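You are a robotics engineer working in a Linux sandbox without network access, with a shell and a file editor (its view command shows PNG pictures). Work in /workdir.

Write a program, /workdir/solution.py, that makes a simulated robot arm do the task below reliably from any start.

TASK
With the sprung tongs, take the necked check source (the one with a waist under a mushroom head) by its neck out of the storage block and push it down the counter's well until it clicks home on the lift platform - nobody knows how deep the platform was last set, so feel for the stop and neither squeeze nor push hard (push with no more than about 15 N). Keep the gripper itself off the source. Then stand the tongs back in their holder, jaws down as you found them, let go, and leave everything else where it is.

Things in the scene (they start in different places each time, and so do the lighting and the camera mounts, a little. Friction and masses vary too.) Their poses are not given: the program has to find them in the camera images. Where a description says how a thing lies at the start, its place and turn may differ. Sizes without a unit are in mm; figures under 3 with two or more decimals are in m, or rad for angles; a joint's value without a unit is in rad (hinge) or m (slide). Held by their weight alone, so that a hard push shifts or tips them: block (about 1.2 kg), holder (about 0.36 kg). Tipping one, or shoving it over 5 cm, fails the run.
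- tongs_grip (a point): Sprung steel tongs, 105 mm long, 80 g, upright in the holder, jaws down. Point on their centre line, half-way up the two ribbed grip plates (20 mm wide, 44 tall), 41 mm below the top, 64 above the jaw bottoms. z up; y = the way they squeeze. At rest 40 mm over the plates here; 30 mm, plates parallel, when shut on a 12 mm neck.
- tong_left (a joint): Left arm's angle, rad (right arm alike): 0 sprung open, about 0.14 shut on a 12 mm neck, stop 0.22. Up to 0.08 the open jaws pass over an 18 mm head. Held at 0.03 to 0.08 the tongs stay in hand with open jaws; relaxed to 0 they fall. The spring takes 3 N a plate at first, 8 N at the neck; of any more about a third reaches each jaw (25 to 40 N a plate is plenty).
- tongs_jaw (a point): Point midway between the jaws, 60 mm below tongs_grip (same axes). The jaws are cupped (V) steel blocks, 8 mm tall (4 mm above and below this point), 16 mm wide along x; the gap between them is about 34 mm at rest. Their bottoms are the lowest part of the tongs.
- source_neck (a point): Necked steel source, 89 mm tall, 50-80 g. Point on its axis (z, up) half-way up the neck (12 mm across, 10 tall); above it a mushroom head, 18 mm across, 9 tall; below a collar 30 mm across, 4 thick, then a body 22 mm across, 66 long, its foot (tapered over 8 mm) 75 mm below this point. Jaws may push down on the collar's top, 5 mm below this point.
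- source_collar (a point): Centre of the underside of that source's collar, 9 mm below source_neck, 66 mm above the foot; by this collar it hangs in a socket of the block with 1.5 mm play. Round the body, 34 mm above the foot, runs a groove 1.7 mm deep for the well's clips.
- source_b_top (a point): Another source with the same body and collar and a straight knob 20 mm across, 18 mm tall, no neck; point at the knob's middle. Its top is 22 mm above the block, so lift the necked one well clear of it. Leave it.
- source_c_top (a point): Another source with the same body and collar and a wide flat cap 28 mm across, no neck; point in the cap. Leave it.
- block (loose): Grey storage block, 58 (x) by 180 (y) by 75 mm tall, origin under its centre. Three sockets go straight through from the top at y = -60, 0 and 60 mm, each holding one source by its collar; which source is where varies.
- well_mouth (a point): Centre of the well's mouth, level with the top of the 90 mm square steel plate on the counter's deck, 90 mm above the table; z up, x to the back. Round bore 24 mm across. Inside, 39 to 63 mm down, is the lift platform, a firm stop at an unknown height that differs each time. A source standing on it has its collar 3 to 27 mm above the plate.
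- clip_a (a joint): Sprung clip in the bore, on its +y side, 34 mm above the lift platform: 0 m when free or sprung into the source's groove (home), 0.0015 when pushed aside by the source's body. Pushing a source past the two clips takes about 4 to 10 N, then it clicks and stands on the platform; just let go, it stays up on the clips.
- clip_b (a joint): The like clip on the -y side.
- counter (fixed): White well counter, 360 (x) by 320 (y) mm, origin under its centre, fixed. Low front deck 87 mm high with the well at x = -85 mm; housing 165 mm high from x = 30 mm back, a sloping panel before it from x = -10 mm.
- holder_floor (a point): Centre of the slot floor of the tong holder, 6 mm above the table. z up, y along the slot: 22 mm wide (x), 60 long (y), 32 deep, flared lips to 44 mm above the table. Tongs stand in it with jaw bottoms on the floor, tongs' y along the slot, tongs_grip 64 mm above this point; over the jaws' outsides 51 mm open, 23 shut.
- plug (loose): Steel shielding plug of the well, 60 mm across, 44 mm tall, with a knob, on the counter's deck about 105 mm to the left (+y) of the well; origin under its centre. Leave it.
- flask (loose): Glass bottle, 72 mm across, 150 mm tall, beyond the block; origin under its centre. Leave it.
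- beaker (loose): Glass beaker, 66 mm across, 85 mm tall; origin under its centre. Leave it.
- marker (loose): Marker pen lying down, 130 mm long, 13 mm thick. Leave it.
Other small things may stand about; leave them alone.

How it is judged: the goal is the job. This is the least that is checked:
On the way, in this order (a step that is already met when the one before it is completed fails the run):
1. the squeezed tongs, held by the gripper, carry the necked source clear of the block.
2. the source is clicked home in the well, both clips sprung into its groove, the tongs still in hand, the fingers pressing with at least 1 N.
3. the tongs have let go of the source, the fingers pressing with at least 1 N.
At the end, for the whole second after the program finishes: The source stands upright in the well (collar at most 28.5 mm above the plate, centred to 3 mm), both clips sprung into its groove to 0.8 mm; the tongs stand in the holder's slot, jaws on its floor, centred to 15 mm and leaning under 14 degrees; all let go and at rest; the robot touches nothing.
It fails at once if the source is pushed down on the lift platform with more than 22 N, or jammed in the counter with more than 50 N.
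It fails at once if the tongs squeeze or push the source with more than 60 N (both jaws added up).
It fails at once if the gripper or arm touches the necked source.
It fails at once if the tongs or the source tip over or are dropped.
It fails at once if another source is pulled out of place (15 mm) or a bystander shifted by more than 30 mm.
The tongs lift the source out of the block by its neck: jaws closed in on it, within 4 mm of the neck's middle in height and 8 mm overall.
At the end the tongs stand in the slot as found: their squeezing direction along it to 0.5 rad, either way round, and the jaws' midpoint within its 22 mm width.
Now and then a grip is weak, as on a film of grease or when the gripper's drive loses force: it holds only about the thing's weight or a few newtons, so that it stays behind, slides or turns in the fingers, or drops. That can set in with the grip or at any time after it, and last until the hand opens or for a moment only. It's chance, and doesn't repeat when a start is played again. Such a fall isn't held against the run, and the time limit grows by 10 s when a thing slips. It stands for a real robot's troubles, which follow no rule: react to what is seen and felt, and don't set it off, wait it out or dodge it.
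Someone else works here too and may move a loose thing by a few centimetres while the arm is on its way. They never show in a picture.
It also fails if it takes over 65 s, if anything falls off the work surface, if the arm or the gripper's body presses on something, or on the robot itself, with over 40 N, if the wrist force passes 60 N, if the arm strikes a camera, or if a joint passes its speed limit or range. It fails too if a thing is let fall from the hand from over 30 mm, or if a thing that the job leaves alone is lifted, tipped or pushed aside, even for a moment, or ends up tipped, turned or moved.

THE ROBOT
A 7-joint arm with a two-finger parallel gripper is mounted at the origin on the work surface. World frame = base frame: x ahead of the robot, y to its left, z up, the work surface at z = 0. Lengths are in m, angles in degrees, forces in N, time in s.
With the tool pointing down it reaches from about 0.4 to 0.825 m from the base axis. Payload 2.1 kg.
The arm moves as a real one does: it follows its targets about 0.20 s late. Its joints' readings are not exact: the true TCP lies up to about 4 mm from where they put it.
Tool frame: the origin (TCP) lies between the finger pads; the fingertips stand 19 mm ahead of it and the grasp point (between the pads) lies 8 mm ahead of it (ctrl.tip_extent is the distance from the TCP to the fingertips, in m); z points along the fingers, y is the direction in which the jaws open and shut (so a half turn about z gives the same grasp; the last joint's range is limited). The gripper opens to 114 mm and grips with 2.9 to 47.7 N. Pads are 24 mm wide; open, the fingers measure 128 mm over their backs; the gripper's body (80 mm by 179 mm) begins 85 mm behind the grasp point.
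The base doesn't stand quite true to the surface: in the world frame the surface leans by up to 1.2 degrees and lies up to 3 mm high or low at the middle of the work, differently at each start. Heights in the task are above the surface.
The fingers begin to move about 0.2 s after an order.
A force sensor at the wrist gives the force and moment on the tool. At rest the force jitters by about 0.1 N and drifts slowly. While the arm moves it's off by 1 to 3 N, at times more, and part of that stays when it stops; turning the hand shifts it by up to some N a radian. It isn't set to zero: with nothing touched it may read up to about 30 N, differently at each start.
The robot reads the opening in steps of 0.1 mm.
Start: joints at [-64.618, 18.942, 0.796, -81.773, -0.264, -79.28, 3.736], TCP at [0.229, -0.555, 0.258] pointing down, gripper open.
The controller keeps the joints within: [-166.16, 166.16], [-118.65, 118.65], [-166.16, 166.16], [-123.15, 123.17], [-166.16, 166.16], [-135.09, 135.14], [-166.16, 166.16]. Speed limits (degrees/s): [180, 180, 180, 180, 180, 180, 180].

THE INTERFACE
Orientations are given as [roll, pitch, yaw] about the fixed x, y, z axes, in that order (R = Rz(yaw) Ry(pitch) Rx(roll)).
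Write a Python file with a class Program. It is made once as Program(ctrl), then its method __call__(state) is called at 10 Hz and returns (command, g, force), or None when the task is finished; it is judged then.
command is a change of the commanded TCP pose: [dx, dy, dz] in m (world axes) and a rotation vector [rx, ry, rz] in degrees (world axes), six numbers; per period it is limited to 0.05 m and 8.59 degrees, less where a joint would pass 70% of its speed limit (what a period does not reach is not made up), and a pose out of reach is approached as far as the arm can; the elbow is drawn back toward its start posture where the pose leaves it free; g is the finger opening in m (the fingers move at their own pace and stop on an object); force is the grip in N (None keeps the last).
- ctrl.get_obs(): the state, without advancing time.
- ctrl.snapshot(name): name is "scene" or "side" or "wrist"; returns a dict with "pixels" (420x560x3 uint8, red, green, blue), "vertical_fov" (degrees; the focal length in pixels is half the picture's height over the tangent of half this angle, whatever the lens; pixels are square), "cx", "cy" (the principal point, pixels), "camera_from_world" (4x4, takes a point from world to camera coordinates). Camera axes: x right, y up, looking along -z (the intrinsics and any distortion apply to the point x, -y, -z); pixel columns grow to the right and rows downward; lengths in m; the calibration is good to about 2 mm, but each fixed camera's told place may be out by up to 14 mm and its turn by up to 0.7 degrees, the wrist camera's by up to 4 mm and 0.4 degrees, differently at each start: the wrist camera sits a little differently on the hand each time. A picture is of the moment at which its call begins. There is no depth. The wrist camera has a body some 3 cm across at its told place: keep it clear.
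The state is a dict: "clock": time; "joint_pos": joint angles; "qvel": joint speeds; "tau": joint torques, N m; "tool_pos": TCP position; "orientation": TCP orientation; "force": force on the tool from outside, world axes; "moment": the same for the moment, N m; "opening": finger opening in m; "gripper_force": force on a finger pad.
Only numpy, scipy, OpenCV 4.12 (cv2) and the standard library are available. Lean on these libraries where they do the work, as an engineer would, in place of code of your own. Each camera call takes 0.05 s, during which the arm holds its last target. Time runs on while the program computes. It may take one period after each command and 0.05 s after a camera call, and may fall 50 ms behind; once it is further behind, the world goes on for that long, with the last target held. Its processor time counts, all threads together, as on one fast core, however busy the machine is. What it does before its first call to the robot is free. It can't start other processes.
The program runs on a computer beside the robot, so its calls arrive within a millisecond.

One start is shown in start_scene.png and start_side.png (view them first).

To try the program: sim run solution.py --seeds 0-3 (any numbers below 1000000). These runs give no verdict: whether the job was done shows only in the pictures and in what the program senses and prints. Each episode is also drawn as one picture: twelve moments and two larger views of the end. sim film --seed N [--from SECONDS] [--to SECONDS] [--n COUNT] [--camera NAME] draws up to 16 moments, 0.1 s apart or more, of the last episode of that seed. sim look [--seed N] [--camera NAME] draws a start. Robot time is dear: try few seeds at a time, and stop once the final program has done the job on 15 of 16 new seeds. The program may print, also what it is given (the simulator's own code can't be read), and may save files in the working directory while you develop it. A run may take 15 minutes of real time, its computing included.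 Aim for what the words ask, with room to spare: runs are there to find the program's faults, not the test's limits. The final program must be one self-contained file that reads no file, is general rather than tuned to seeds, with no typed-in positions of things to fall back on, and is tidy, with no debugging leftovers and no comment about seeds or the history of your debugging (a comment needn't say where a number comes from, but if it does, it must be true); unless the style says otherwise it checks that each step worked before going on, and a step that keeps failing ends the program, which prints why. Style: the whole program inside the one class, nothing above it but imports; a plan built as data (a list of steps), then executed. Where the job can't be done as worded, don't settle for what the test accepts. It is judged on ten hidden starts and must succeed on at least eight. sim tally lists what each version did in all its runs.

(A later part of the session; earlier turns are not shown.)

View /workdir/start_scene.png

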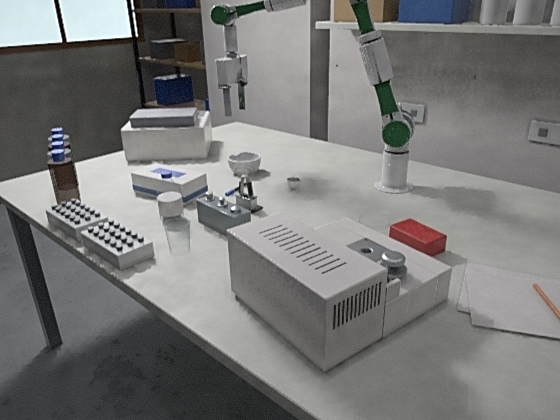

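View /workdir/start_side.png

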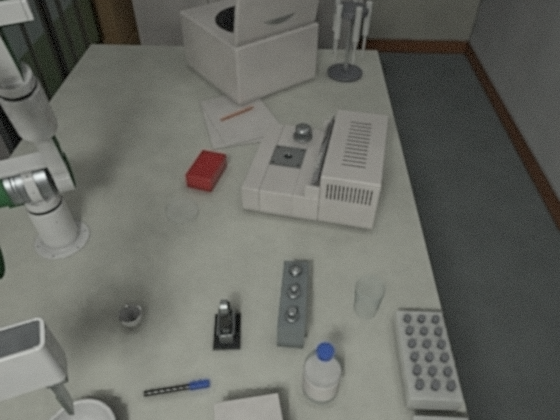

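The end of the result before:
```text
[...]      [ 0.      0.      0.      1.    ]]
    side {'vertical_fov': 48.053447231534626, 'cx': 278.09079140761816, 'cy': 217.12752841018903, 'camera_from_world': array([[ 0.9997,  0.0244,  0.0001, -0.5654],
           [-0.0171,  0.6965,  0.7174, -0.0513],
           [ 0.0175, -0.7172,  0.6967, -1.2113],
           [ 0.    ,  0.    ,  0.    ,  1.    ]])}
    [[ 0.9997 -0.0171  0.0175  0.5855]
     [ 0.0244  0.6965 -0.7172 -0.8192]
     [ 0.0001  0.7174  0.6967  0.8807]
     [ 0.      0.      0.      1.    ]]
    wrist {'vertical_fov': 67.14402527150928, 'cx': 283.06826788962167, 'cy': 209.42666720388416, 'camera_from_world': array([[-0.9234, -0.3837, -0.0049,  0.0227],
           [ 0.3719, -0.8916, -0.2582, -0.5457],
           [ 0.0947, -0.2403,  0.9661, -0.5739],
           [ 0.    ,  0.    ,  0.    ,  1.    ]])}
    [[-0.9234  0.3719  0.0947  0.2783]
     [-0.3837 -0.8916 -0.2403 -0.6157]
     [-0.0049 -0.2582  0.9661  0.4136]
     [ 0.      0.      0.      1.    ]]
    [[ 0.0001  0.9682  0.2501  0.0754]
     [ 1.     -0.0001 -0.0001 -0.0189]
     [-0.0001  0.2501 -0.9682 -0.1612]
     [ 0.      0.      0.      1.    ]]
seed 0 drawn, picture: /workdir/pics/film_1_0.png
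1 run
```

```bash
cd /workdir; cat > u.py <<'E'
import numpy as np, pickle, cv2
from scipy.spatial.transform import Rotation as R
np.set_printoptions(precision=4,suppress=True,linewidth=170)
def foc(p): return 210/np.tan(np.radians(p['vertical_fov']/2))
def back(p,u,v,z):
    T=np.linalg.inv(p['camera_from_world']); f=foc(p)
    d=T[:3,:3]@np.array([(u-p['cx'])/f,-(v-p['cy'])/f,-1]); return T[:3,3]+d*(z-T[2,3])/d[2]
def proj(p,X):
    X=np.asarray(X,float);C=p['camera_from_world']; q=X@C[:3,:3].T+C[:3,3]; f=foc(p)
    return np.stack([p['cx']+f*q[...,0]/-q[...,2],p['cy']-f*q[...,1]/-q[...,2]],-1)
def mont(ims,n,fn='m.png',s=1):
    ims=[cv2.resize(i,None,fx=s,fy=s,interpolation=cv2.INTER_CUBIC) if s!=1 else i for i in ims]
    ims=[i if i.ndim==3 else np.dstack([i]*3) for i in ims]
    while len(ims)%n: ims.append(ims[0]*0)
    cv2.imwrite(fn,np.vstack([np.hstack(ims[i:i+n]) for i in range(0,len(ims),n)])[:,:,::-1])
E
python3 -c "
from u import *
p=pickle.load(open('d/p0.pkl','rb'))[1][1]
for n,u,v,z in [('h0',235,310,.01),('b0',287,325,.09),('w0',257,141,.09),('h1',182,360,.01),('h2',218,258,.01),('b4',345,262,.09),('h4',190,325,.01),('h11',165,345,.01),('w9',241,196,.09),('w6',286,146,.09),('b1',225,292,.09)]: print(n,back(p,u,v,z))
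"
```

```text
h0 [ 0.4759 -0.2191  0.01  ]
b0 [ 0.5904 -0.3066  0.09  ]
w0 [0.497 0.309 0.09 ]
h1 [ 0.3796 -0.3421  0.01  ]
h2 [ 0.4209 -0.0693  0.01  ]
b4 [ 0.7159 -0.1429  0.09  ]
h4 [ 0.3827 -0.2598  0.01  ]
h11 [ 0.3386 -0.3091  0.01  ]
w9 [0.4702 0.0691 0.09  ]
w6 [0.5811 0.2865 0.09  ]
b1 [ 0.4612 -0.2304  0.09  ]
```

```bash
cd /workdir; cat > p1.py <<'E'
import numpy as np, pickle, cv2
from scipy.spatial.transform import Rotation as R
np.set_printoptions(precision=4,suppress=True,linewidth=150)
class Program:
    def __init__(s,ctrl):
        s.c=ctrl; s.g=s.run(); s.rec=[]; s.log=[]; s.gap=.114; s.f=None
    def __call__(s,st):
        s.st=st; s.log.append((st,getattr(s,'p',None)))
        r=next(s.g,None)
        if r is None: pickle.dump((s.rec,s.log),open('d/p1.pkl','wb'))
        return r
    def snap(s,n='wrist'):
        st=s.c.get_obs(); s.rec.append((n,s.c.snapshot(n),st)); print(len(s.rec)-1,round(st['clock'],2),st['tool_pos'],st['tool_pos']-s.p,st['orientation'],st['force'],st['opening'],st['gripper_force'])
    def go(s,p,yaw,pitch=0,v=.3,w=5):
        p=np.array(p);Rt=R.from_euler('xyz',[180,pitch,yaw],degrees=True)
        rv=(Rt*s.R.inv()).as_rotvec(degrees=True); d=p-s.p
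        n=int(np.ceil(max(np.linalg.norm(d)/v*15,np.linalg.norm(rv)/5*1.5,2)))
        t=np.linspace(0,1,n+1);t=np.diff(t*t*(3-2*t))
        for k in t:
            s.p=s.p+d*k
            yield list(d*k)+list(rv*k),s.gap,s.f
        s.R=Rt
        for i in range(w): yield [0]*6,s.gap,s.f
    def run(s):
        st=s.st; s.p=st['tool_pos'].copy(); s.R=R.from_euler('xyz',st['orientation'],degrees=True)
        yield from s.go([.476,-.219,.25],0); s.snap()
        yield from s.go([.476,-.219,.15],0); s.snap()
        yield from s.go([.42,-.219,.15],0); s.snap()
        yield from s.go([.52,-.219,.15],0); s.snap()
        yield from s.go([.476,-.219,.15],70); s.snap()
        yield from s.go([.59,-.306,.22],0); s.snap()
        yield from s.go([.59,-.306,.14],0); s.snap()
        yield from s.go([.66,-.306,.14],0,20); s.snap()
        yield from s.go([.59,-.306,.14],0,-30); s.snap()
        yield from s.go([.59,-.306,.28],0)
        yield from s.go([.497,.309,.28],0); s.snap()
        yield from s.go([.497,.309,.18],0); s.snap()
E
sim run p1.py --seeds 0; python3 -c "
from u import *
r,l=pickle.load(open('d/p1.pkl','rb'))
mont([x[1]['pixels'] for x in r],3)"
```

View /workdir/m.png

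```text
seed 0: ran (23.15 s)
  peaks (forces smoothed over 0.04 s; joint_speed as a share of its limit): {'wrist_N': 1.25, 'joint_speed': 0.43}
  printed:
    0 2.6 [ 0.4724 -0.2221  0.2545] [-0.0036 -0.0031  0.0045] [179.708   -0.4212  -0.1285] [  5.3413  14.7071 -26.7785] 0.113484 0.0
    1 3.75 [ 0.4733 -0.222   0.1553] [-0.0027 -0.003   0.0053] [179.682   -0.5224  -0.1081] [  5.4225  14.8464 -26.9682] 0.113484 0.0
    2 4.6 [ 0.4174 -0.2218  0.1544] [-0.0026 -0.0028  0.0044] [179.7301  -0.4513  -0.1068] [  5.5524  14.8789 -26.7319] 0.113484 0.0
    3 5.75 [ 0.517  -0.2215  0.1547] [-0.003  -0.0025  0.0047] [179.6805  -0.539   -0.0891] [  5.4604  14.6635 -26.7525] 0.113484 0.0
    4 8.5 [ 0.4728 -0.2219  0.1546] [-0.0032 -0.0029  0.0046] [179.7312  -0.4898  69.875 ] [  5.6272  11.7909 -26.6244] 0.113484 0.0
    5 11.25 [ 0.587  -0.3089  0.2243] [-0.003  -0.0029  0.0043] [179.7207  -0.4663  -0.1551] [  5.3179  14.8001 -26.8532] 0.113484 0.0
    6 12.2 [ 0.5873 -0.309   0.1456] [-0.0027 -0.003   0.0056] [179.6856  -0.5417  -0.1146] [  5.5137  14.7234 -26.516 ] 0.113484 0.0
    7 13.45 [ 0.6569 -0.3097  0.1443] [-0.0031 -0.0037  0.0043] [179.647   19.3644  -0.1738] [  5.1371  15.0531 -25.6619] 0.113484 0.0
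    8 15.5 [ 0.5889 -0.3054  0.1446] [-0.0011  0.0006  0.0046] [-179.7412  -30.4753   -0.4988] [  5.7059  14.2867 -27.5345] 0.113484 0.0
    9 20.65 [0.4942 0.3058 0.2846] [-0.0028 -0.0032  0.0046] [179.6992  -0.5031  -0.1638] [  5.6174  14.7361 -26.6895] 0.113484 0.0
    10 21.8 [0.4943 0.3064 0.1853] [-0.0027 -0.0026  0.0053] [179.745   -0.5368  -0.1095] [  5.5847  14.9933 -26.6254] 0.113484 0.0
seed 0 drawn, picture: /workdir/pics/film_2_0.png
1 run
```

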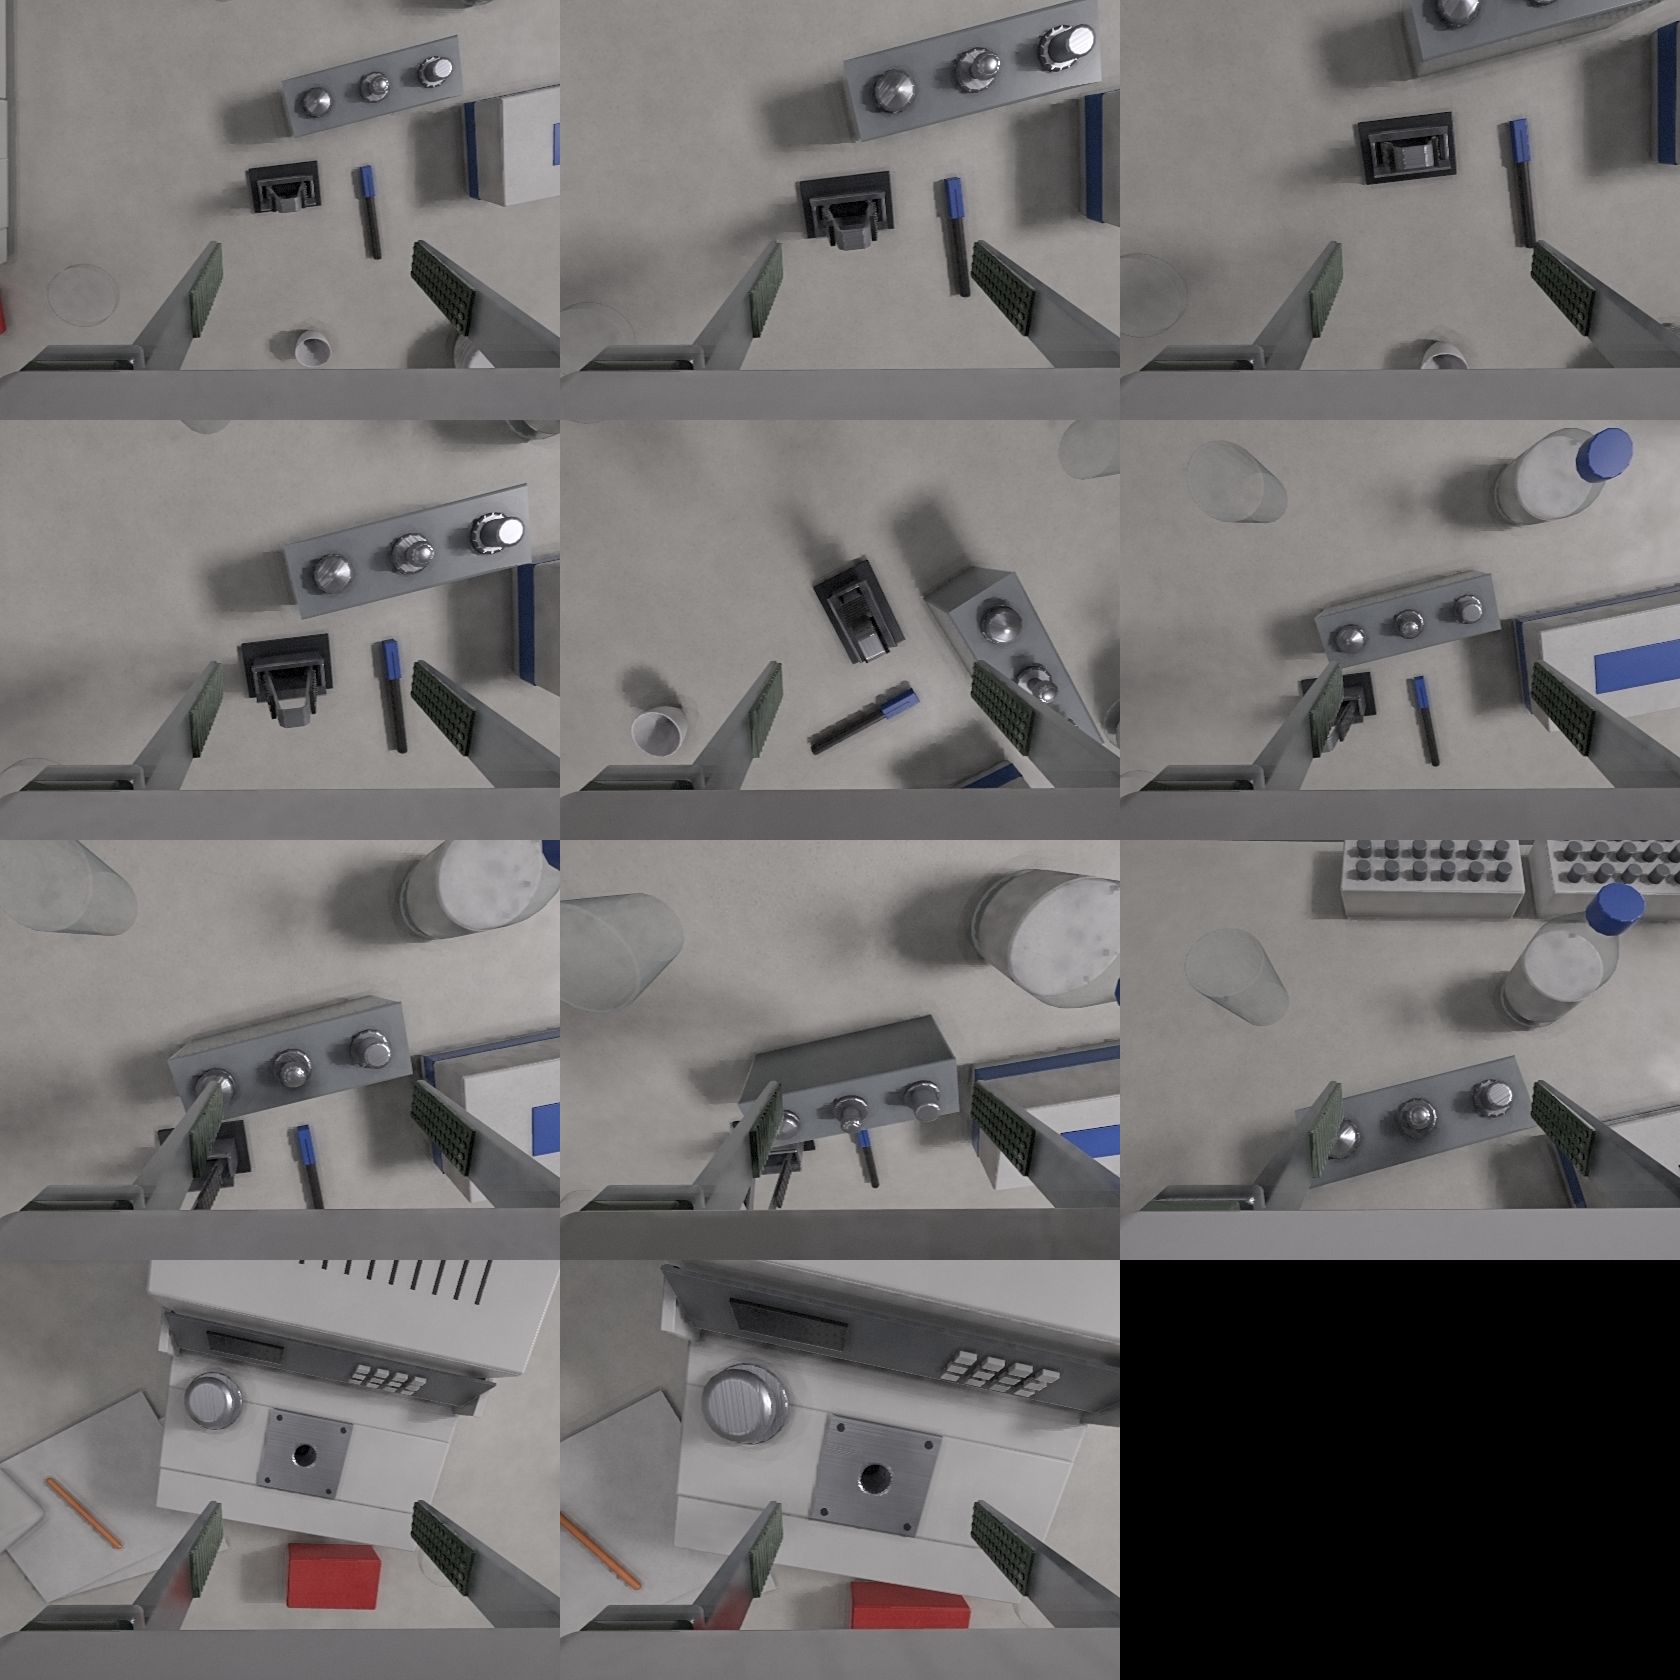

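```bash
cd /workdir; python3 -c "
from u import *
r,l=pickle.load(open('d/p1.pkl','rb'))
def c(i,u,v,g=1): return (255*(r[i][1]['pixels'][v-60:v+60,u-70:u+70]/255.)**g).astype('uint8')
mont([c(1,288,210,.55),c(2,288,150,.55),c(3,288,255,.55),c(4,300,190,.55),c(3,380,140),c(3,470,120),c(6,330,220),c(7,320,265),c(10,315,215)],3,s=4)
for s,p in l[:30]: print(s['clock'],s['tool_pos'],p,s['force'])
"
```

View /workdir/m.png

```text
0.0 [ 0.2321 -0.5518  0.2529] None [  8.0705  15.8031 -26.4887]
0.1 [ 0.2324 -0.5517  0.2529] [ 0.2337 -0.5496  0.2529] [  8.205   15.8871 -26.4866]
0.2 [ 0.2319 -0.552   0.2533] [ 0.2383 -0.5433  0.2529] [  7.8219  16.1252 -26.7774]
0.3 [ 0.2311 -0.5505  0.2547] [ 0.2456 -0.5333  0.2528] [  7.3237  15.326  -26.5167]
0.4 [ 0.2349 -0.544   0.2559] [ 0.2553 -0.5202  0.2527] [  7.0069  15.5788 -26.181 ]
0.5 [ 0.245  -0.533   0.2565] [ 0.267  -0.5042  0.2525] [  8.1025  15.7846 -26.359 ]
0.6 [ 0.2559 -0.5192  0.2569] [ 0.2805 -0.4858  0.2524] [  7.0095  15.6338 -26.6695]
0.7 [ 0.2673 -0.5034  0.2572] [ 0.2953 -0.4655  0.2522] [  6.6156  15.6689 -26.6008]
0.8 [ 0.2811 -0.485   0.2572] [ 0.3113 -0.4437  0.252 ] [  6.7953  16.011  -27.2386]
0.9 [ 0.2961 -0.4649  0.2571] [ 0.3281 -0.4208  0.2518] [  6.557   15.192  -26.9526]
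1.0 [ 0.3121 -0.4433  0.2569] [ 0.3454 -0.3973  0.2516] [  7.1599  15.989  -27.3803]
1.1 [ 0.3288 -0.4206  0.2568] [ 0.3628 -0.3735  0.2514] [  6.8682  15.7298 -26.9919]
1.2 [ 0.346  -0.3969  0.2566] [ 0.38   -0.35    0.2512] [  7.4148  16.5762 -27.101 ]
1.3 [ 0.3635 -0.3724  0.2564] [ 0.3968 -0.3271  0.251 ] [  5.1856  15.4115 -26.9886]
1.4 [ 0.3801 -0.3488  0.2562] [ 0.4128 -0.3053  0.2508] [  6.2002  16.7927 -27.1586]
1.5 [ 0.3961 -0.326   0.256 ] [ 0.4276 -0.285   0.2506] [  6.4233  16.4232 -26.7619]
1.6 [ 0.4113 -0.3045  0.2558] [ 0.4411 -0.2666  0.2504] [  5.9876  16.2871 -26.3931]
1.7 [ 0.4256 -0.2846  0.2556] [ 0.4528 -0.2506  0.2503] [  5.8422  15.417  -26.8272]
1.8 [ 0.4383 -0.2666  0.2556] [ 0.4625 -0.2374  0.2502] [  5.2093  15.6464 -26.8967]
1.9 [ 0.4488 -0.2509  0.2557] [ 0.4698 -0.2275  0.2501] [  6.0812  15.066  -26.4183]
2.0 [ 0.4567 -0.2385  0.2547] [ 0.4744 -0.2212  0.25  ] [  5.392  15.093 -26.601]
2.1 [ 0.4641 -0.2303  0.2546] [ 0.476 -0.219  0.25 ] [  5.3951  14.9887 -26.3395]
2.2 [ 0.4694 -0.2244  0.2546] [ 0.476 -0.219  0.25 ] [  5.0675  15.0051 -26.659 ]
2.3 [ 0.4717 -0.2226  0.2545] [ 0.476 -0.219  0.25 ] [  5.2371  15.1733 -26.6118]
2.4 [ 0.4722 -0.2224  0.2545] [ 0.476 -0.219  0.25 ] [  5.2796  14.8043 -26.9091]
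2.5 [ 0.4723 -0.2222  0.2545] [ 0.476 -0.219  0.25 ] [  5.2423  14.7261 -26.7776]
2.6 [ 0.4724 -0.2221  0.2545] [ 0.476 -0.219  0.25 ] [  5.3413  14.7071 -26.7785]
2.75 [ 0.4728 -0.222   0.2543] [ 0.476  -0.219   0.2426] [  5.2393  14.9409 -26.9146]
2.85 [ 0.4749 -0.2228  0.2523] [ 0.476  -0.219   0.2241] [  5.5459  14.2043 -25.5868]
2.95 [ 0.4759 -0.223   0.2415] [ 0.476 -0.219  0.2  ] [  5.8502  14.8411 -25.7631]
```

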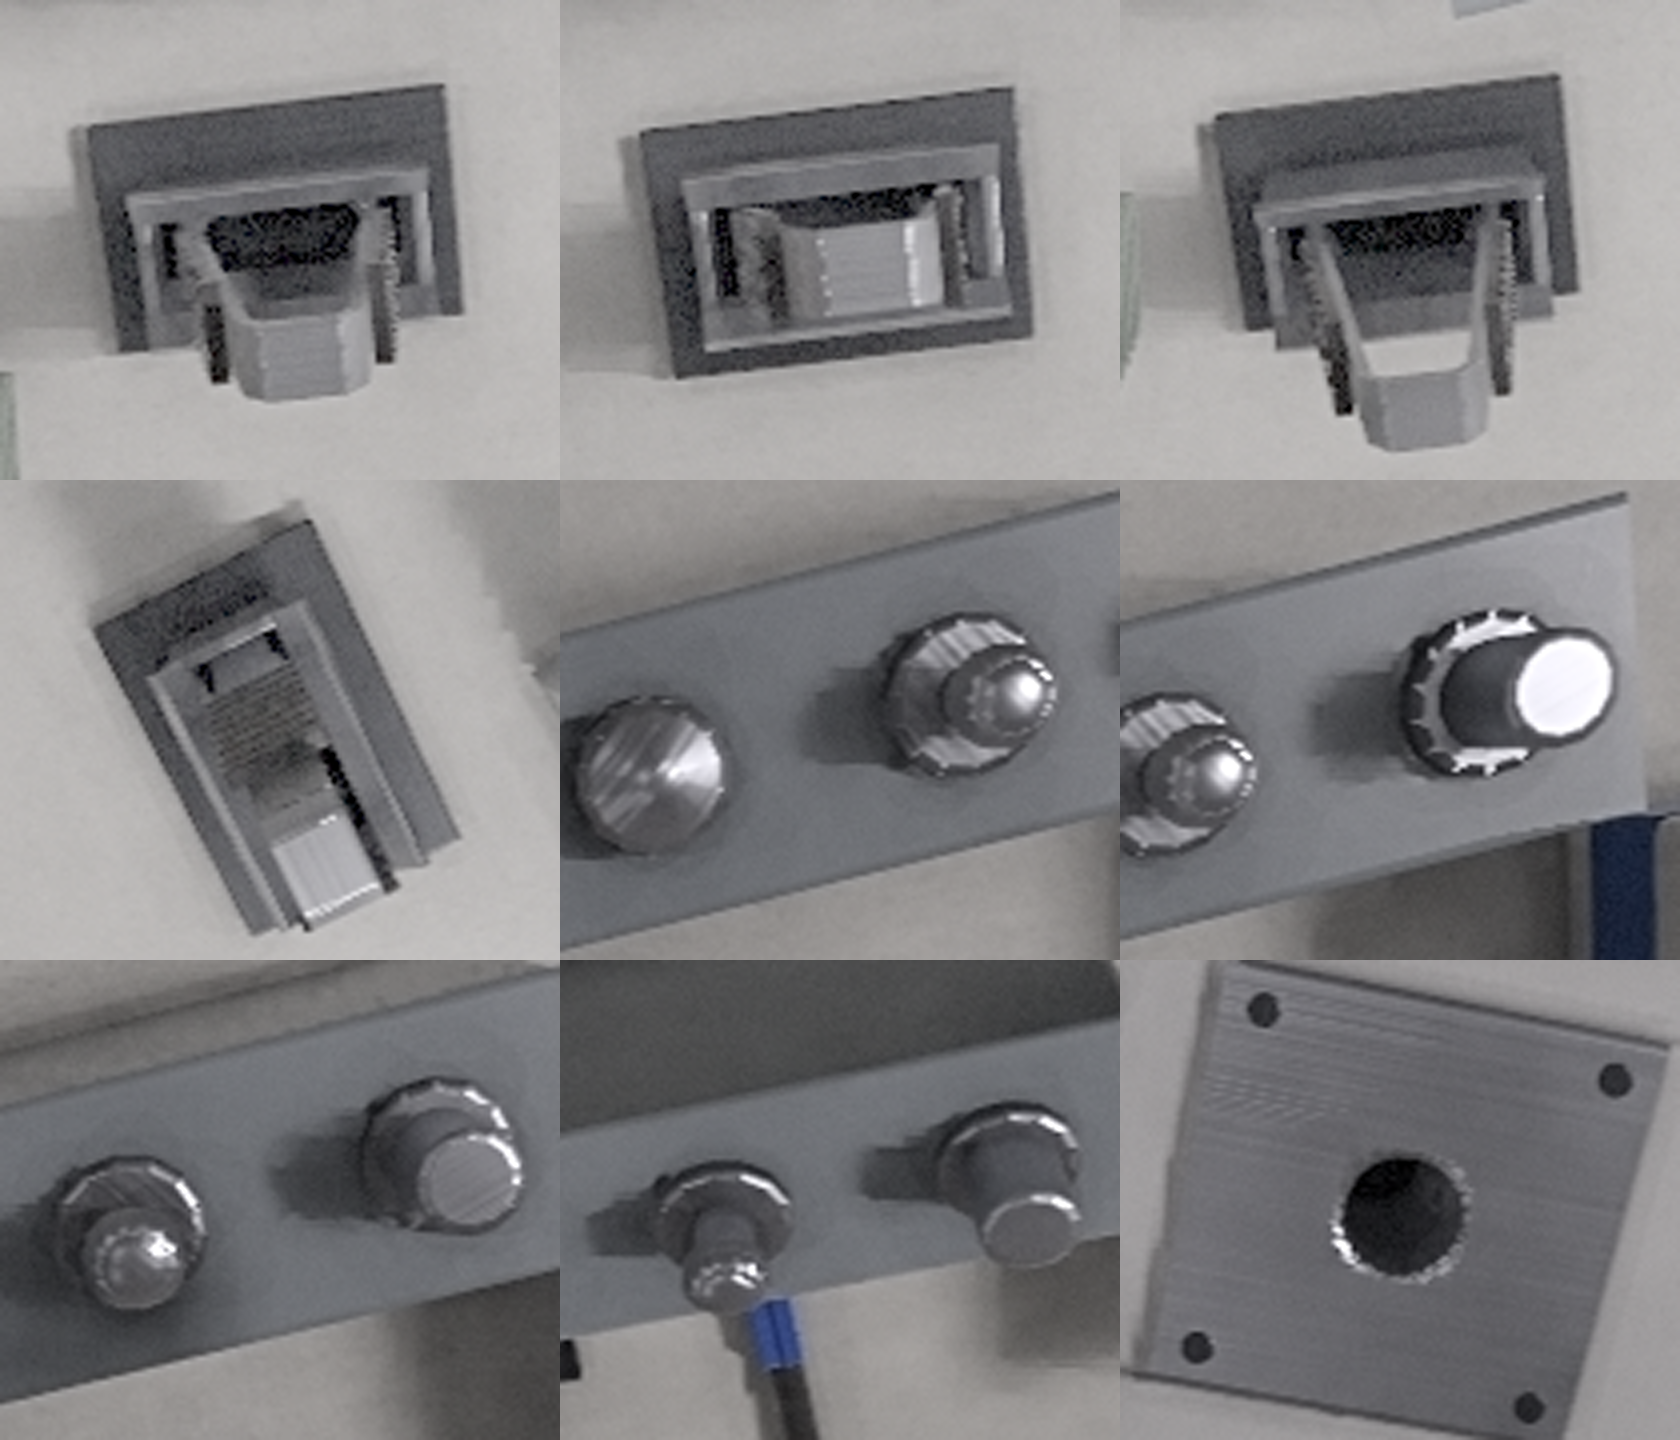

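```bash
cd /workdir; cat >> u.py <<'E'
from scipy.optimize import least_squares
def gray(p): return cv2.cvtColor(p['pixels'],cv2.COLOR_RGB2GRAY).astype('f4')
def seg(a,b,n,m=.06):
    a,b=np.array(a,float),np.array(b,float); t=np.linspace(m,1-m,n)[:,None]
    return np.hstack([a+t*(b-a),np.tile((b-a)/np.linalg.norm(b-a),(n,1))])
def rect(w,l,z,n=14):
    c=[(w/2,-l/2,z),(w/2,l/2,z),(-w/2,l/2,z),(-w/2,-l/2,z)]
    return np.vstack([seg(c[i],c[(i+1)%4],n) for i in range(4)])
def circ(x,y,z,r,n):
    a=np.linspace(0,2*np.pi,n,endpoint=False)
    return np.c_[x+r*np.cos(a),y+r*np.sin(a),z+0*a,-np.sin(a),np.cos(a),0*a]
def place(M,q):
    Rm=R.from_euler('z',q[3]).as_matrix(); return np.hstack([M[:,:3]@Rm.T+q[:3],M[:,3:]@Rm.T])
def edges(p,W,reach,pol=0):
    g=gray(p); a=proj(p,W[:,:3]); t=proj(p,W[:,:3]+1e-4*W[:,3:])-a; t/=np.linalg.norm(t,axis=1)[:,None]
    n=np.c_[-t[:,1],t[:,0]]; s=np.arange(-reach-.5,reach+.6,.25)
    pr=0
    for k in(-1,0,1):
        xy=(a[:,None]+s[None,:,None]*n[:,None]+k*t[:,None]).astype('f4'); pr=pr+cv2.remap(g,xy[...,0],xy[...,1],cv2.INTER_CUBIC)/3
    d=pr[:,4:]-pr[:,:-4]; s=s[2:-2]
    d=np.abs(d) if pol==0 else d*pol
    i=np.clip(d.argmax(1),1,len(s)-2); r=np.arange(len(d)); y0,y1,y2=d[r,i-1],d[r,i],d[r,i+1]
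    o=s[i]+.25*np.clip(.5*(y0-y2)/(y0-2*y1+y2-1e-6),-1,1)
    return a+o[:,None]*n,n,y1
def fit(ps,mod,q,reaches=(8,4,2,2),pol=0):
    q=np.array(q,float)
    for re in reaches:
        E=[edges(p,mod(q),re,pol) for p in ps]
        f=lambda q:np.concatenate([((proj(p,mod(q)[:,:3])-e)*n).sum(1)*np.clip(w/10,0,1) for p,(e,n,w) in zip(ps,E)])
        q=least_squares(f,q,loss='cauchy',f_scale=re/6,x_scale='jac').x
    return q,np.median(abs(f(q)))
def draw(p,W,c=None,h=70,s=4,g=.7):
    a=proj(p,W[:,:3]); c=np.round(a.mean(0) if c is None else c).astype(int)
    im=cv2.getRectSubPix((255*(p['pixels']/255.)**g).astype('uint8'),(2*h+1,2*h+1),(float(c[0]),float(c[1]))); im=cv2.resize(im,None,fx=s,fy=s,interpolation=cv2.INTER_CUBIC)
    for x in a: cv2.circle(im,tuple(np.round((x-c+h+.5)*s-.5).astype(int).tolist()),1,(255,0,0),-1)
    return im
E
cat > t1.py <<'E'
from u import *
r,l=pickle.load(open('d/p1.pkl','rb')); P=[x[1] for x in r]
print([ (p['cx'],p['vertical_fov']) for p in P[:2]])
for u,v in [(238,181),(329,171),(334,228),(245,238)]: print(back(P[1],u,v,.006))
ims=[]
c=np.mean([back(P[2],u,v,.006) for u,v in [(238,123),(331,112),(336,174),(247,184)]],0);print(c)
mod=lambda q:place(rect(q[4],q[5],.006),q)
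q,e=fit(P[:5],mod,[c[0],c[1],0,.1,.06,.09],pol=1);print(q,e)
for i in range(5):
    q1,e=fit([P[i]],lambda x:place(rect(q[4],q[5],.006),x),q[:4],pol=1);print(i,q1,e); ims.append(draw(P[i],mod(q)))
c=back(P[3],412,135,.079);print(c)
mod=lambda q:place(rect(.058,.18,.075),q)
for i in (0,1,3,5,6,7,8):
    q1,e=fit([P[i]],mod,[c[0],c[1],0,.25],(5,3,2,2));print(i,q1,e); ims.append(draw(P[i],mod(q1),h=140,s=2)[:562,:562]); ims[-1]=cv2.resize(ims[-1],(564,564))
mont(ims,4)
c=back(P[10],315,218,.09);print(c)
mod=lambda q:place(np.vstack([circ(a*q[4],b*q[4],.09,q[5],12) for a in(-1,1) for b in (-1,1)]),q)
for u,v in [(281,167),(369,185),(347,267),(264,252)]: print(back(P[10],u,v,.09))
q,e=fit(P[9:],mod,[c[0],c[1],0,-.19,.036,.003],(4,2,2),pol=1);print(q,e)
for i in (9,10): print(fit([P[i]],lambda x:mod(np.r_[x,q[4:]]),q[:4],(2,2),pol=1), fit([P[i]],lambda x:place(rect(.09,.09,.09),x),q[:4],(2,2),pol=1),fit([P[i]],lambda x:place(circ(0,0,.09,x[2],30),[x[0],x[1],q[2],0]),[q[0],q[1],.012],(2,2),pol=1))
E
python3 t1.py
```

View /workdir/m.png

```text
[(283.06826788962167, 67.14402527150928), (283.06826788962167, 67.14402527150928)]
[ 0.4991 -0.1597  0.006 ]
[ 0.5087 -0.2495  0.006 ]
[ 0.45   -0.2566  0.006 ]
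[ 0.4396 -0.1648  0.006 ]
[ 0.4741 -0.2088  0.006 ]
[ 0.4754 -0.2082  0.0043  0.1173  0.0597  0.0882] 0.25546627169142666
0 [ 0.4752 -0.2072  0.0048  0.1184] 0.11849896895984803
1 [ 0.4754 -0.2082  0.0038  0.1167] 0.1118459908133195
2 [ 0.4746 -0.2083  0.0024  0.1162] 0.20210476177691655
3 [ 0.4765 -0.2081  0.0043  0.1169] 0.10123019101771016
4 [ 0.4759 -0.2083  0.0037  0.1177] 0.30058029109882933
[ 0.5879 -0.2979  0.079 ]
0 [ 0.589  -0.2968 -0.0036  0.2423] 0.12601160282265433
1 [ 0.5889 -0.2981 -0.0034  0.2448] 0.17501263148408241
3 [ 0.5886 -0.2978 -0.0029  0.2473] 0.14247649565896114
5 [ 0.5899 -0.2958  0.0003  0.2503] 0.1479484637808597
6 [ 0.5899 -0.2966  0.0003  0.2514] 0.12583323637329602
7 [ 0.5925 -0.2966  0.0019  0.2518] 0.25142632969041856
8 [ 0.5887 -0.2966 -0.0019  0.2461] 0.1626021610681494
[0.4969 0.2976 0.09  ]
[0.5398 0.3261 0.09  ]
[0.5249 0.2538 0.09  ]
[0.4521 0.2685 0.09  ]
[0.4665 0.3411 0.09  ]
[ 0.4979  0.2988  0.0071 -0.1959  0.036   0.0033] 0.28765019575719286
(array([ 0.4976,  0.2993,  0.0068, -0.1961]), np.float64(0.1421514847297737)) (array([ 0.4986,  0.2998,  0.0116, -0.1979]), np.float64(0.1043538795117828)) (array([0.4976, 0.299 , 0.0123]), np.float64(0.12271092595680924))
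(array([ 0.498 ,  0.2985,  0.007 , -0.197 ]), np.float64(0.20612583719395228)) (array([ 0.4989,  0.299 ,  0.009 , -0.198 ]), np.float64(0.11823855644821255)) (array([0.4982, 0.2982, 0.0124]), np.float64(0.1934999873851504))
```

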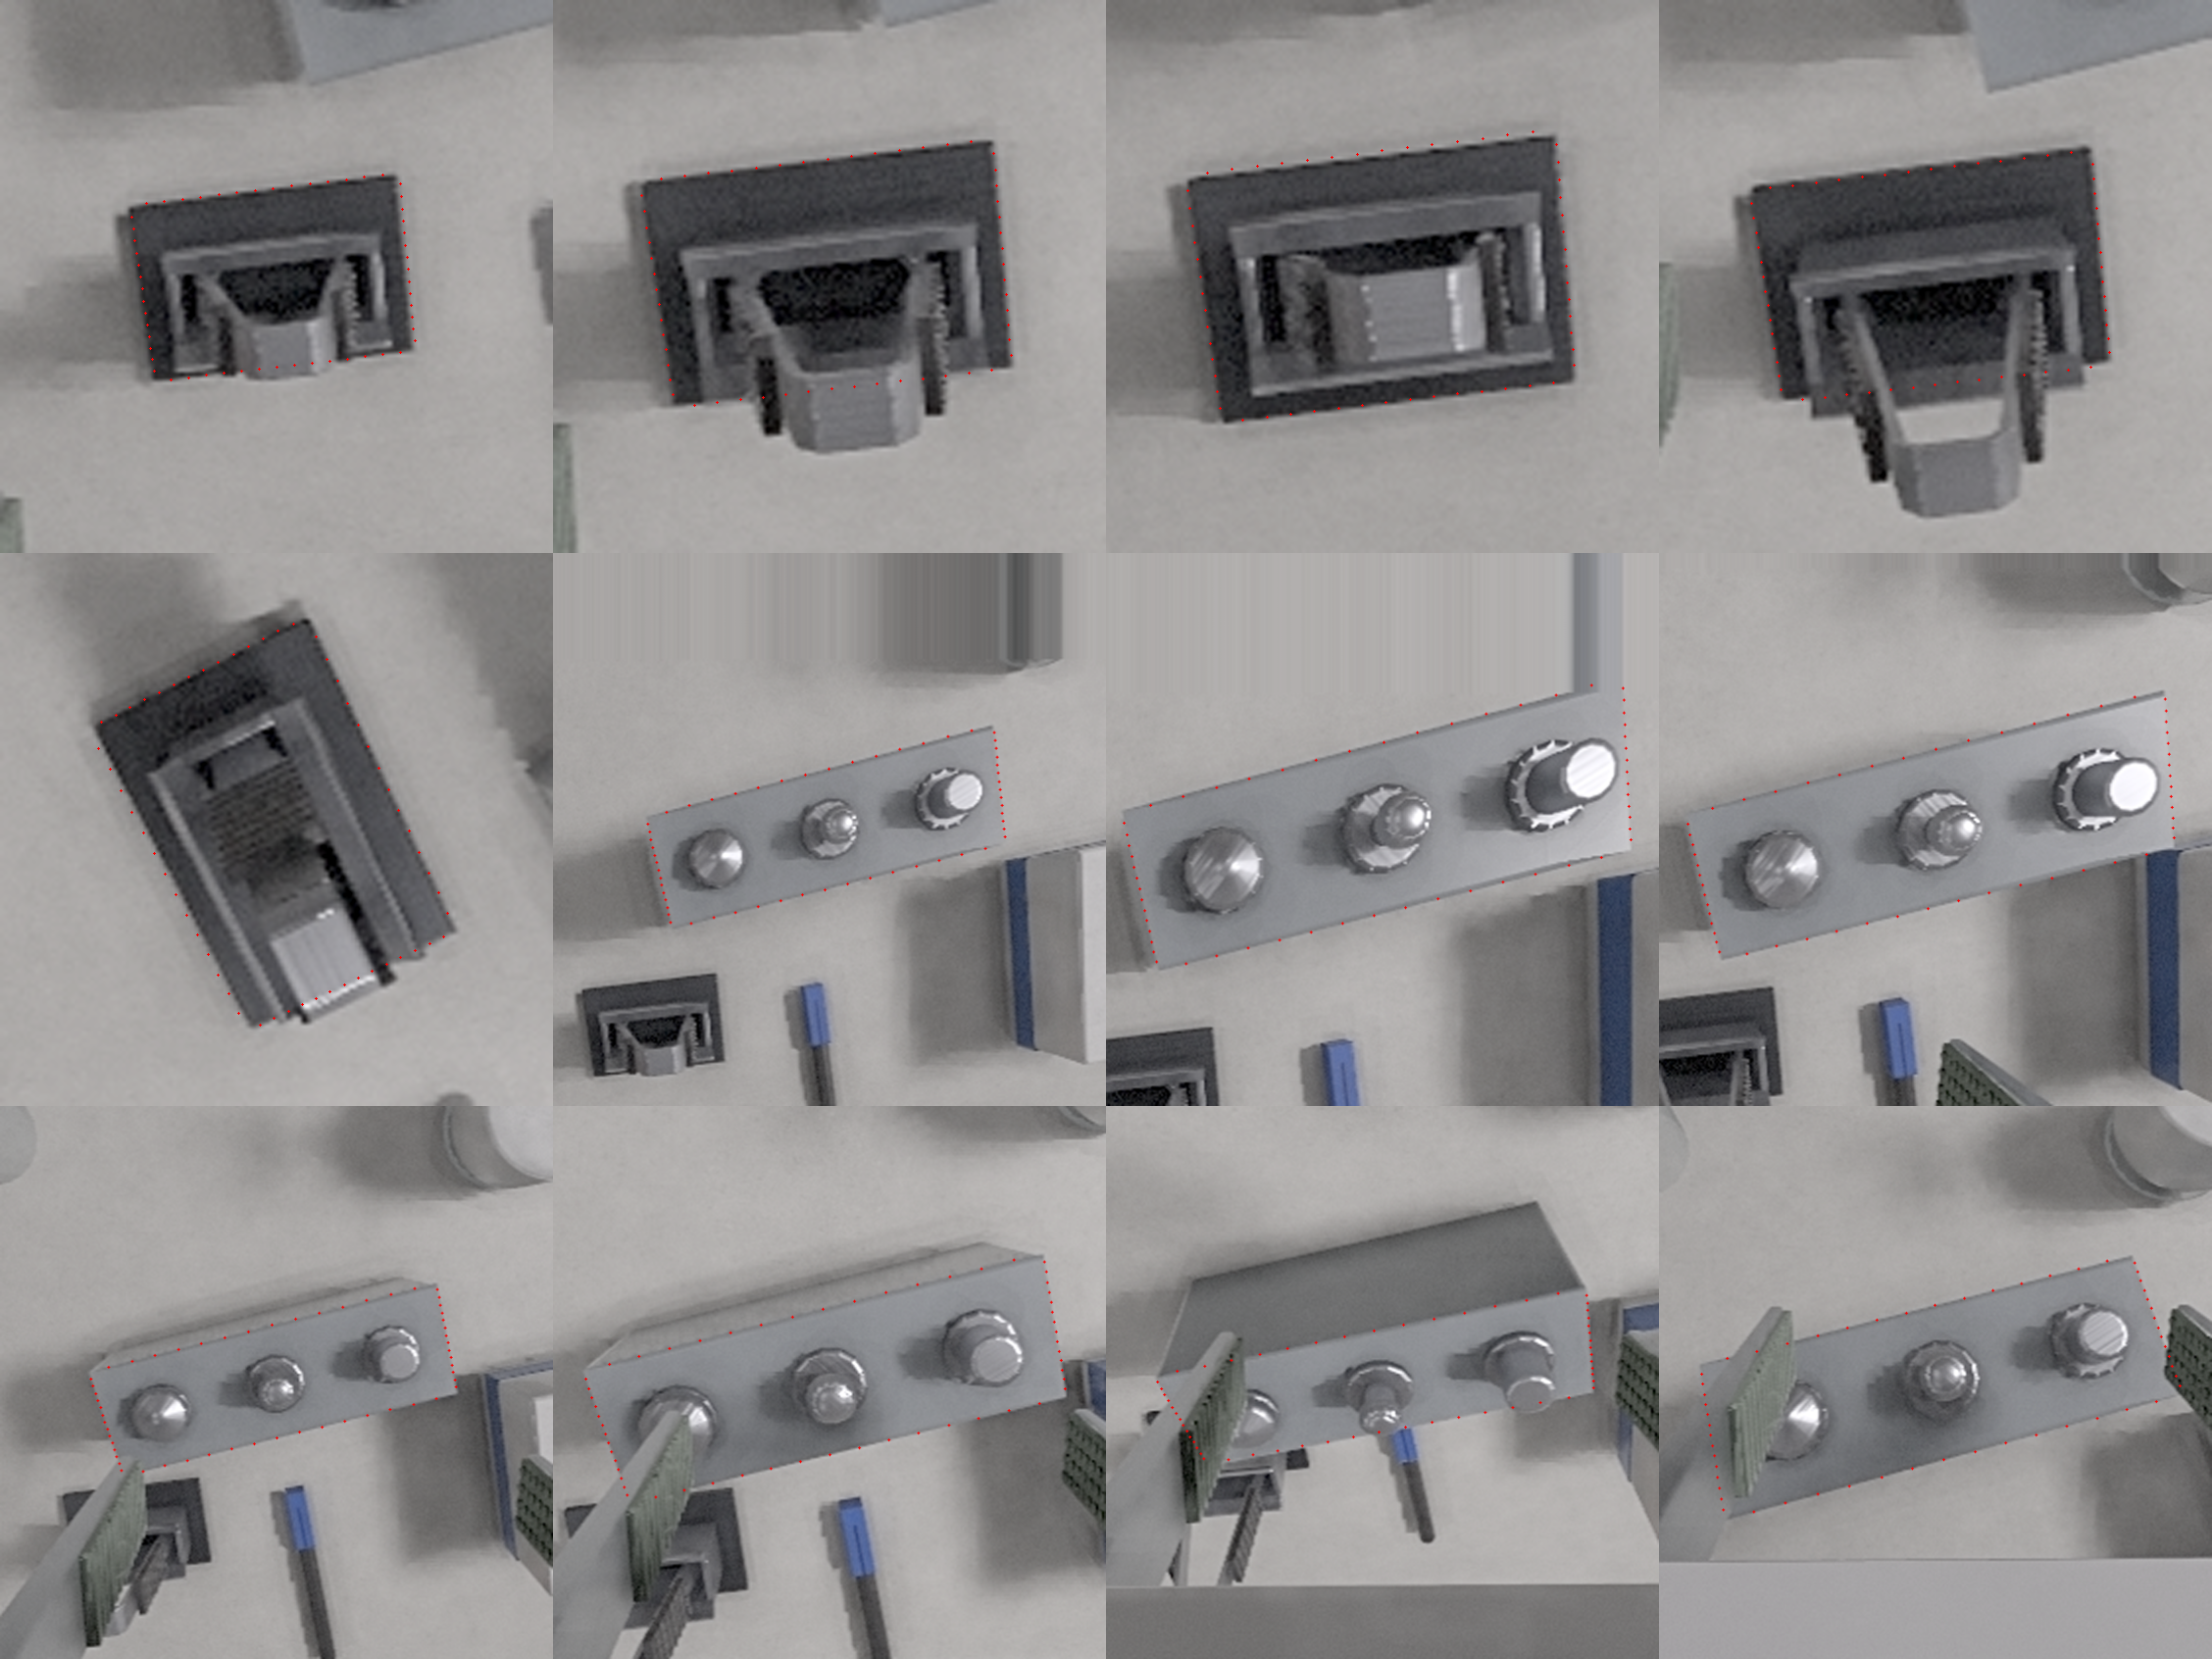

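```bash
cd /workdir; cat > t2.py <<'E'
from u import *
import u
r,l=pickle.load(open('d/p1.pkl','rb')); P=[x[1] for x in r]
def tri(obs):
    f=lambda X:np.concatenate([proj(P[i],X)-uv for i,uv in obs]); s=least_squares(f,[.47,-.2,.1]); return s.x,np.abs(s.fun).max()
C={1:(288,210,0,0),2:(288,150,560,0),3:(288,255,1120,0),4:(300,190,0,480)}
def uv(i,x,y): c=C[i]; return i,np.array([c[0]-70+(x-c[2]+.5)/4-.5,c[1]-60+(y-c[3]+.5)/4-.5])
q=np.array([.4754,-.2082,.0,.117]);Rm=R.from_euler('z',q[3]).as_matrix()
for n,o in dict(tfl=[uv(1,260,321),uv(2,820,229),uv(3,1382,376)],tfr=[uv(1,335,314),uv(2,908,224),uv(3,1458,369)],tbl=[uv(1,268,402),uv(2,828,314),uv(3,1390,451)],tbr=[uv(1,343,397),uv(2,915,308),uv(3,1463,446)],
  plr=[uv(1,392,362),uv(3,1510,394),uv(2,968,308)],pll=[uv(1,212,385),uv(3,1338,415)],lipfl=[uv(1,127,195),uv(2,683,180),uv(3,1254,207)],lipfr=[uv(1,424,169),uv(2,998,146),uv(3,1542,178)],base=[uv(1,444,85),uv(2,1013,87),uv(3,1559,74)]).items():
    X,e=tri(o); print(n,(X-q[:3])@Rm*1000,e)
# bundle
Ts=[]
for n,p,st in r:
    T=np.eye(4);T[:3,:3]=R.from_euler('xyz',st['orientation'],degrees=True).as_matrix();T[:3,3]=st['tool_pos'];Ts.append(T)
    print((np.linalg.inv(T)@np.linalg.inv(p['camera_from_world']))[:3,3])
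def proj2(p,X,c):
    C=p['camera_from_world']; q=X@C[:3,:3].T+C[:3,3]; q=R.from_rotvec(c[3:6]).apply(q)+c[:3]; f=foc(p)*(1+c[7])
    xy=np.c_[q[:,0],-q[:,1]]/-q[:,2:]; xy=xy*(1+c[6]*(xy**2).sum(1))[:,None]
    return xy*f+[p['cx'],p['cy']]
H=rect(.06,.088,.006);B=rect(.058,.18,.075,30);W=np.vstack([circ(a*.036,b*.036,.09,.0033,12) for a in(-1,1) for b in (-1,1)])
obs=[]
for k,(M,q0,vs,pol) in enumerate([(H,[.4754,-.2082,.004,.117],range(5),1),(B,[.589,-.297,-.001,.248],(0,1,3,5,6,7,8),0),(W,[.498,.2988,.007,-.196],(9,10),1)]):
    for i in vs:
        q1,_=fit([P[i]],lambda x:place(M,x),q0,(4,2,2),pol); obs.append((k,i,M,edges(P[i],place(M,q1),1.5,pol)))
def f(x):
    t=R.from_rotvec([x[20],x[21],0])
    o=[]
    for k,i,M,(e,n,w) in obs:
        q=x[8+4*k:12+4*k]; X=t.apply(R.from_euler('z',q[3]).apply(M[:,:3]))+q[:3]
        o.append(((proj2(P[i],X,x[:8])-e)*n).sum(1)*np.clip(w/10,0,1))
    return np.concatenate(o+[x[:3]/.01,x[3:6]/.02])
s=least_squares(f,np.r_[np.zeros(8),.4754,-.2082,.004,.117,.589,-.297,-.001,.248,.498,.2988,.007,-.196,0,0],loss='cauchy',f_scale=.3,x_scale='jac');print(s.x,np.median(abs(s.fun)))
E
python3 t2.py
```

```text
tfl [  6.4652   4.2058 110.1995] 0.17704744893120505
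tfr [  5.6065  -9.3907 109.0025] 0.8699224686989737
tbl [ -6.8915   4.4554 113.3102] 0.26972314360725136
tbr [ -7.5345  -8.871  113.3567] 0.8443278807392289
plr [-11.3104 -19.5819  89.7124] 1.0815818666832797
pll [-11.1656  15.1944  90.7691] 0.15335321007694347
lipfl [16.8451 32.104  42.0556] 0.7893346643999166
lipfr [ 15.64   -34.1272  42.7956] 0.6047570655088634
base [ 28.3617 -44.8809   2.7797] 0.34519876923587844
[ 0.0754 -0.0186 -0.1613]
[ 0.0754 -0.0186 -0.1613]
[ 0.0754 -0.0186 -0.1613]
[ 0.0754 -0.0186 -0.1613]
[ 0.0754 -0.0186 -0.1613]
[ 0.0754 -0.0186 -0.1613]
[ 0.0754 -0.0186 -0.1613]
[ 0.0754 -0.0186 -0.1613]
[ 0.0754 -0.0186 -0.1613]
[ 0.0754 -0.0186 -0.1613]
[ 0.0754 -0.0186 -0.1613]
[ 0.0047 -0.0011  0.0026 -0.0009  0.0138 -0.0068 -0.0067 -0.0007  0.4757 -0.208  -0.0001  0.126   0.5899 -0.2958 -0.0023  0.2542  0.4978  0.2994  0.0042 -0.1902  0.001
  0.0112] 0.2035030867962481
```

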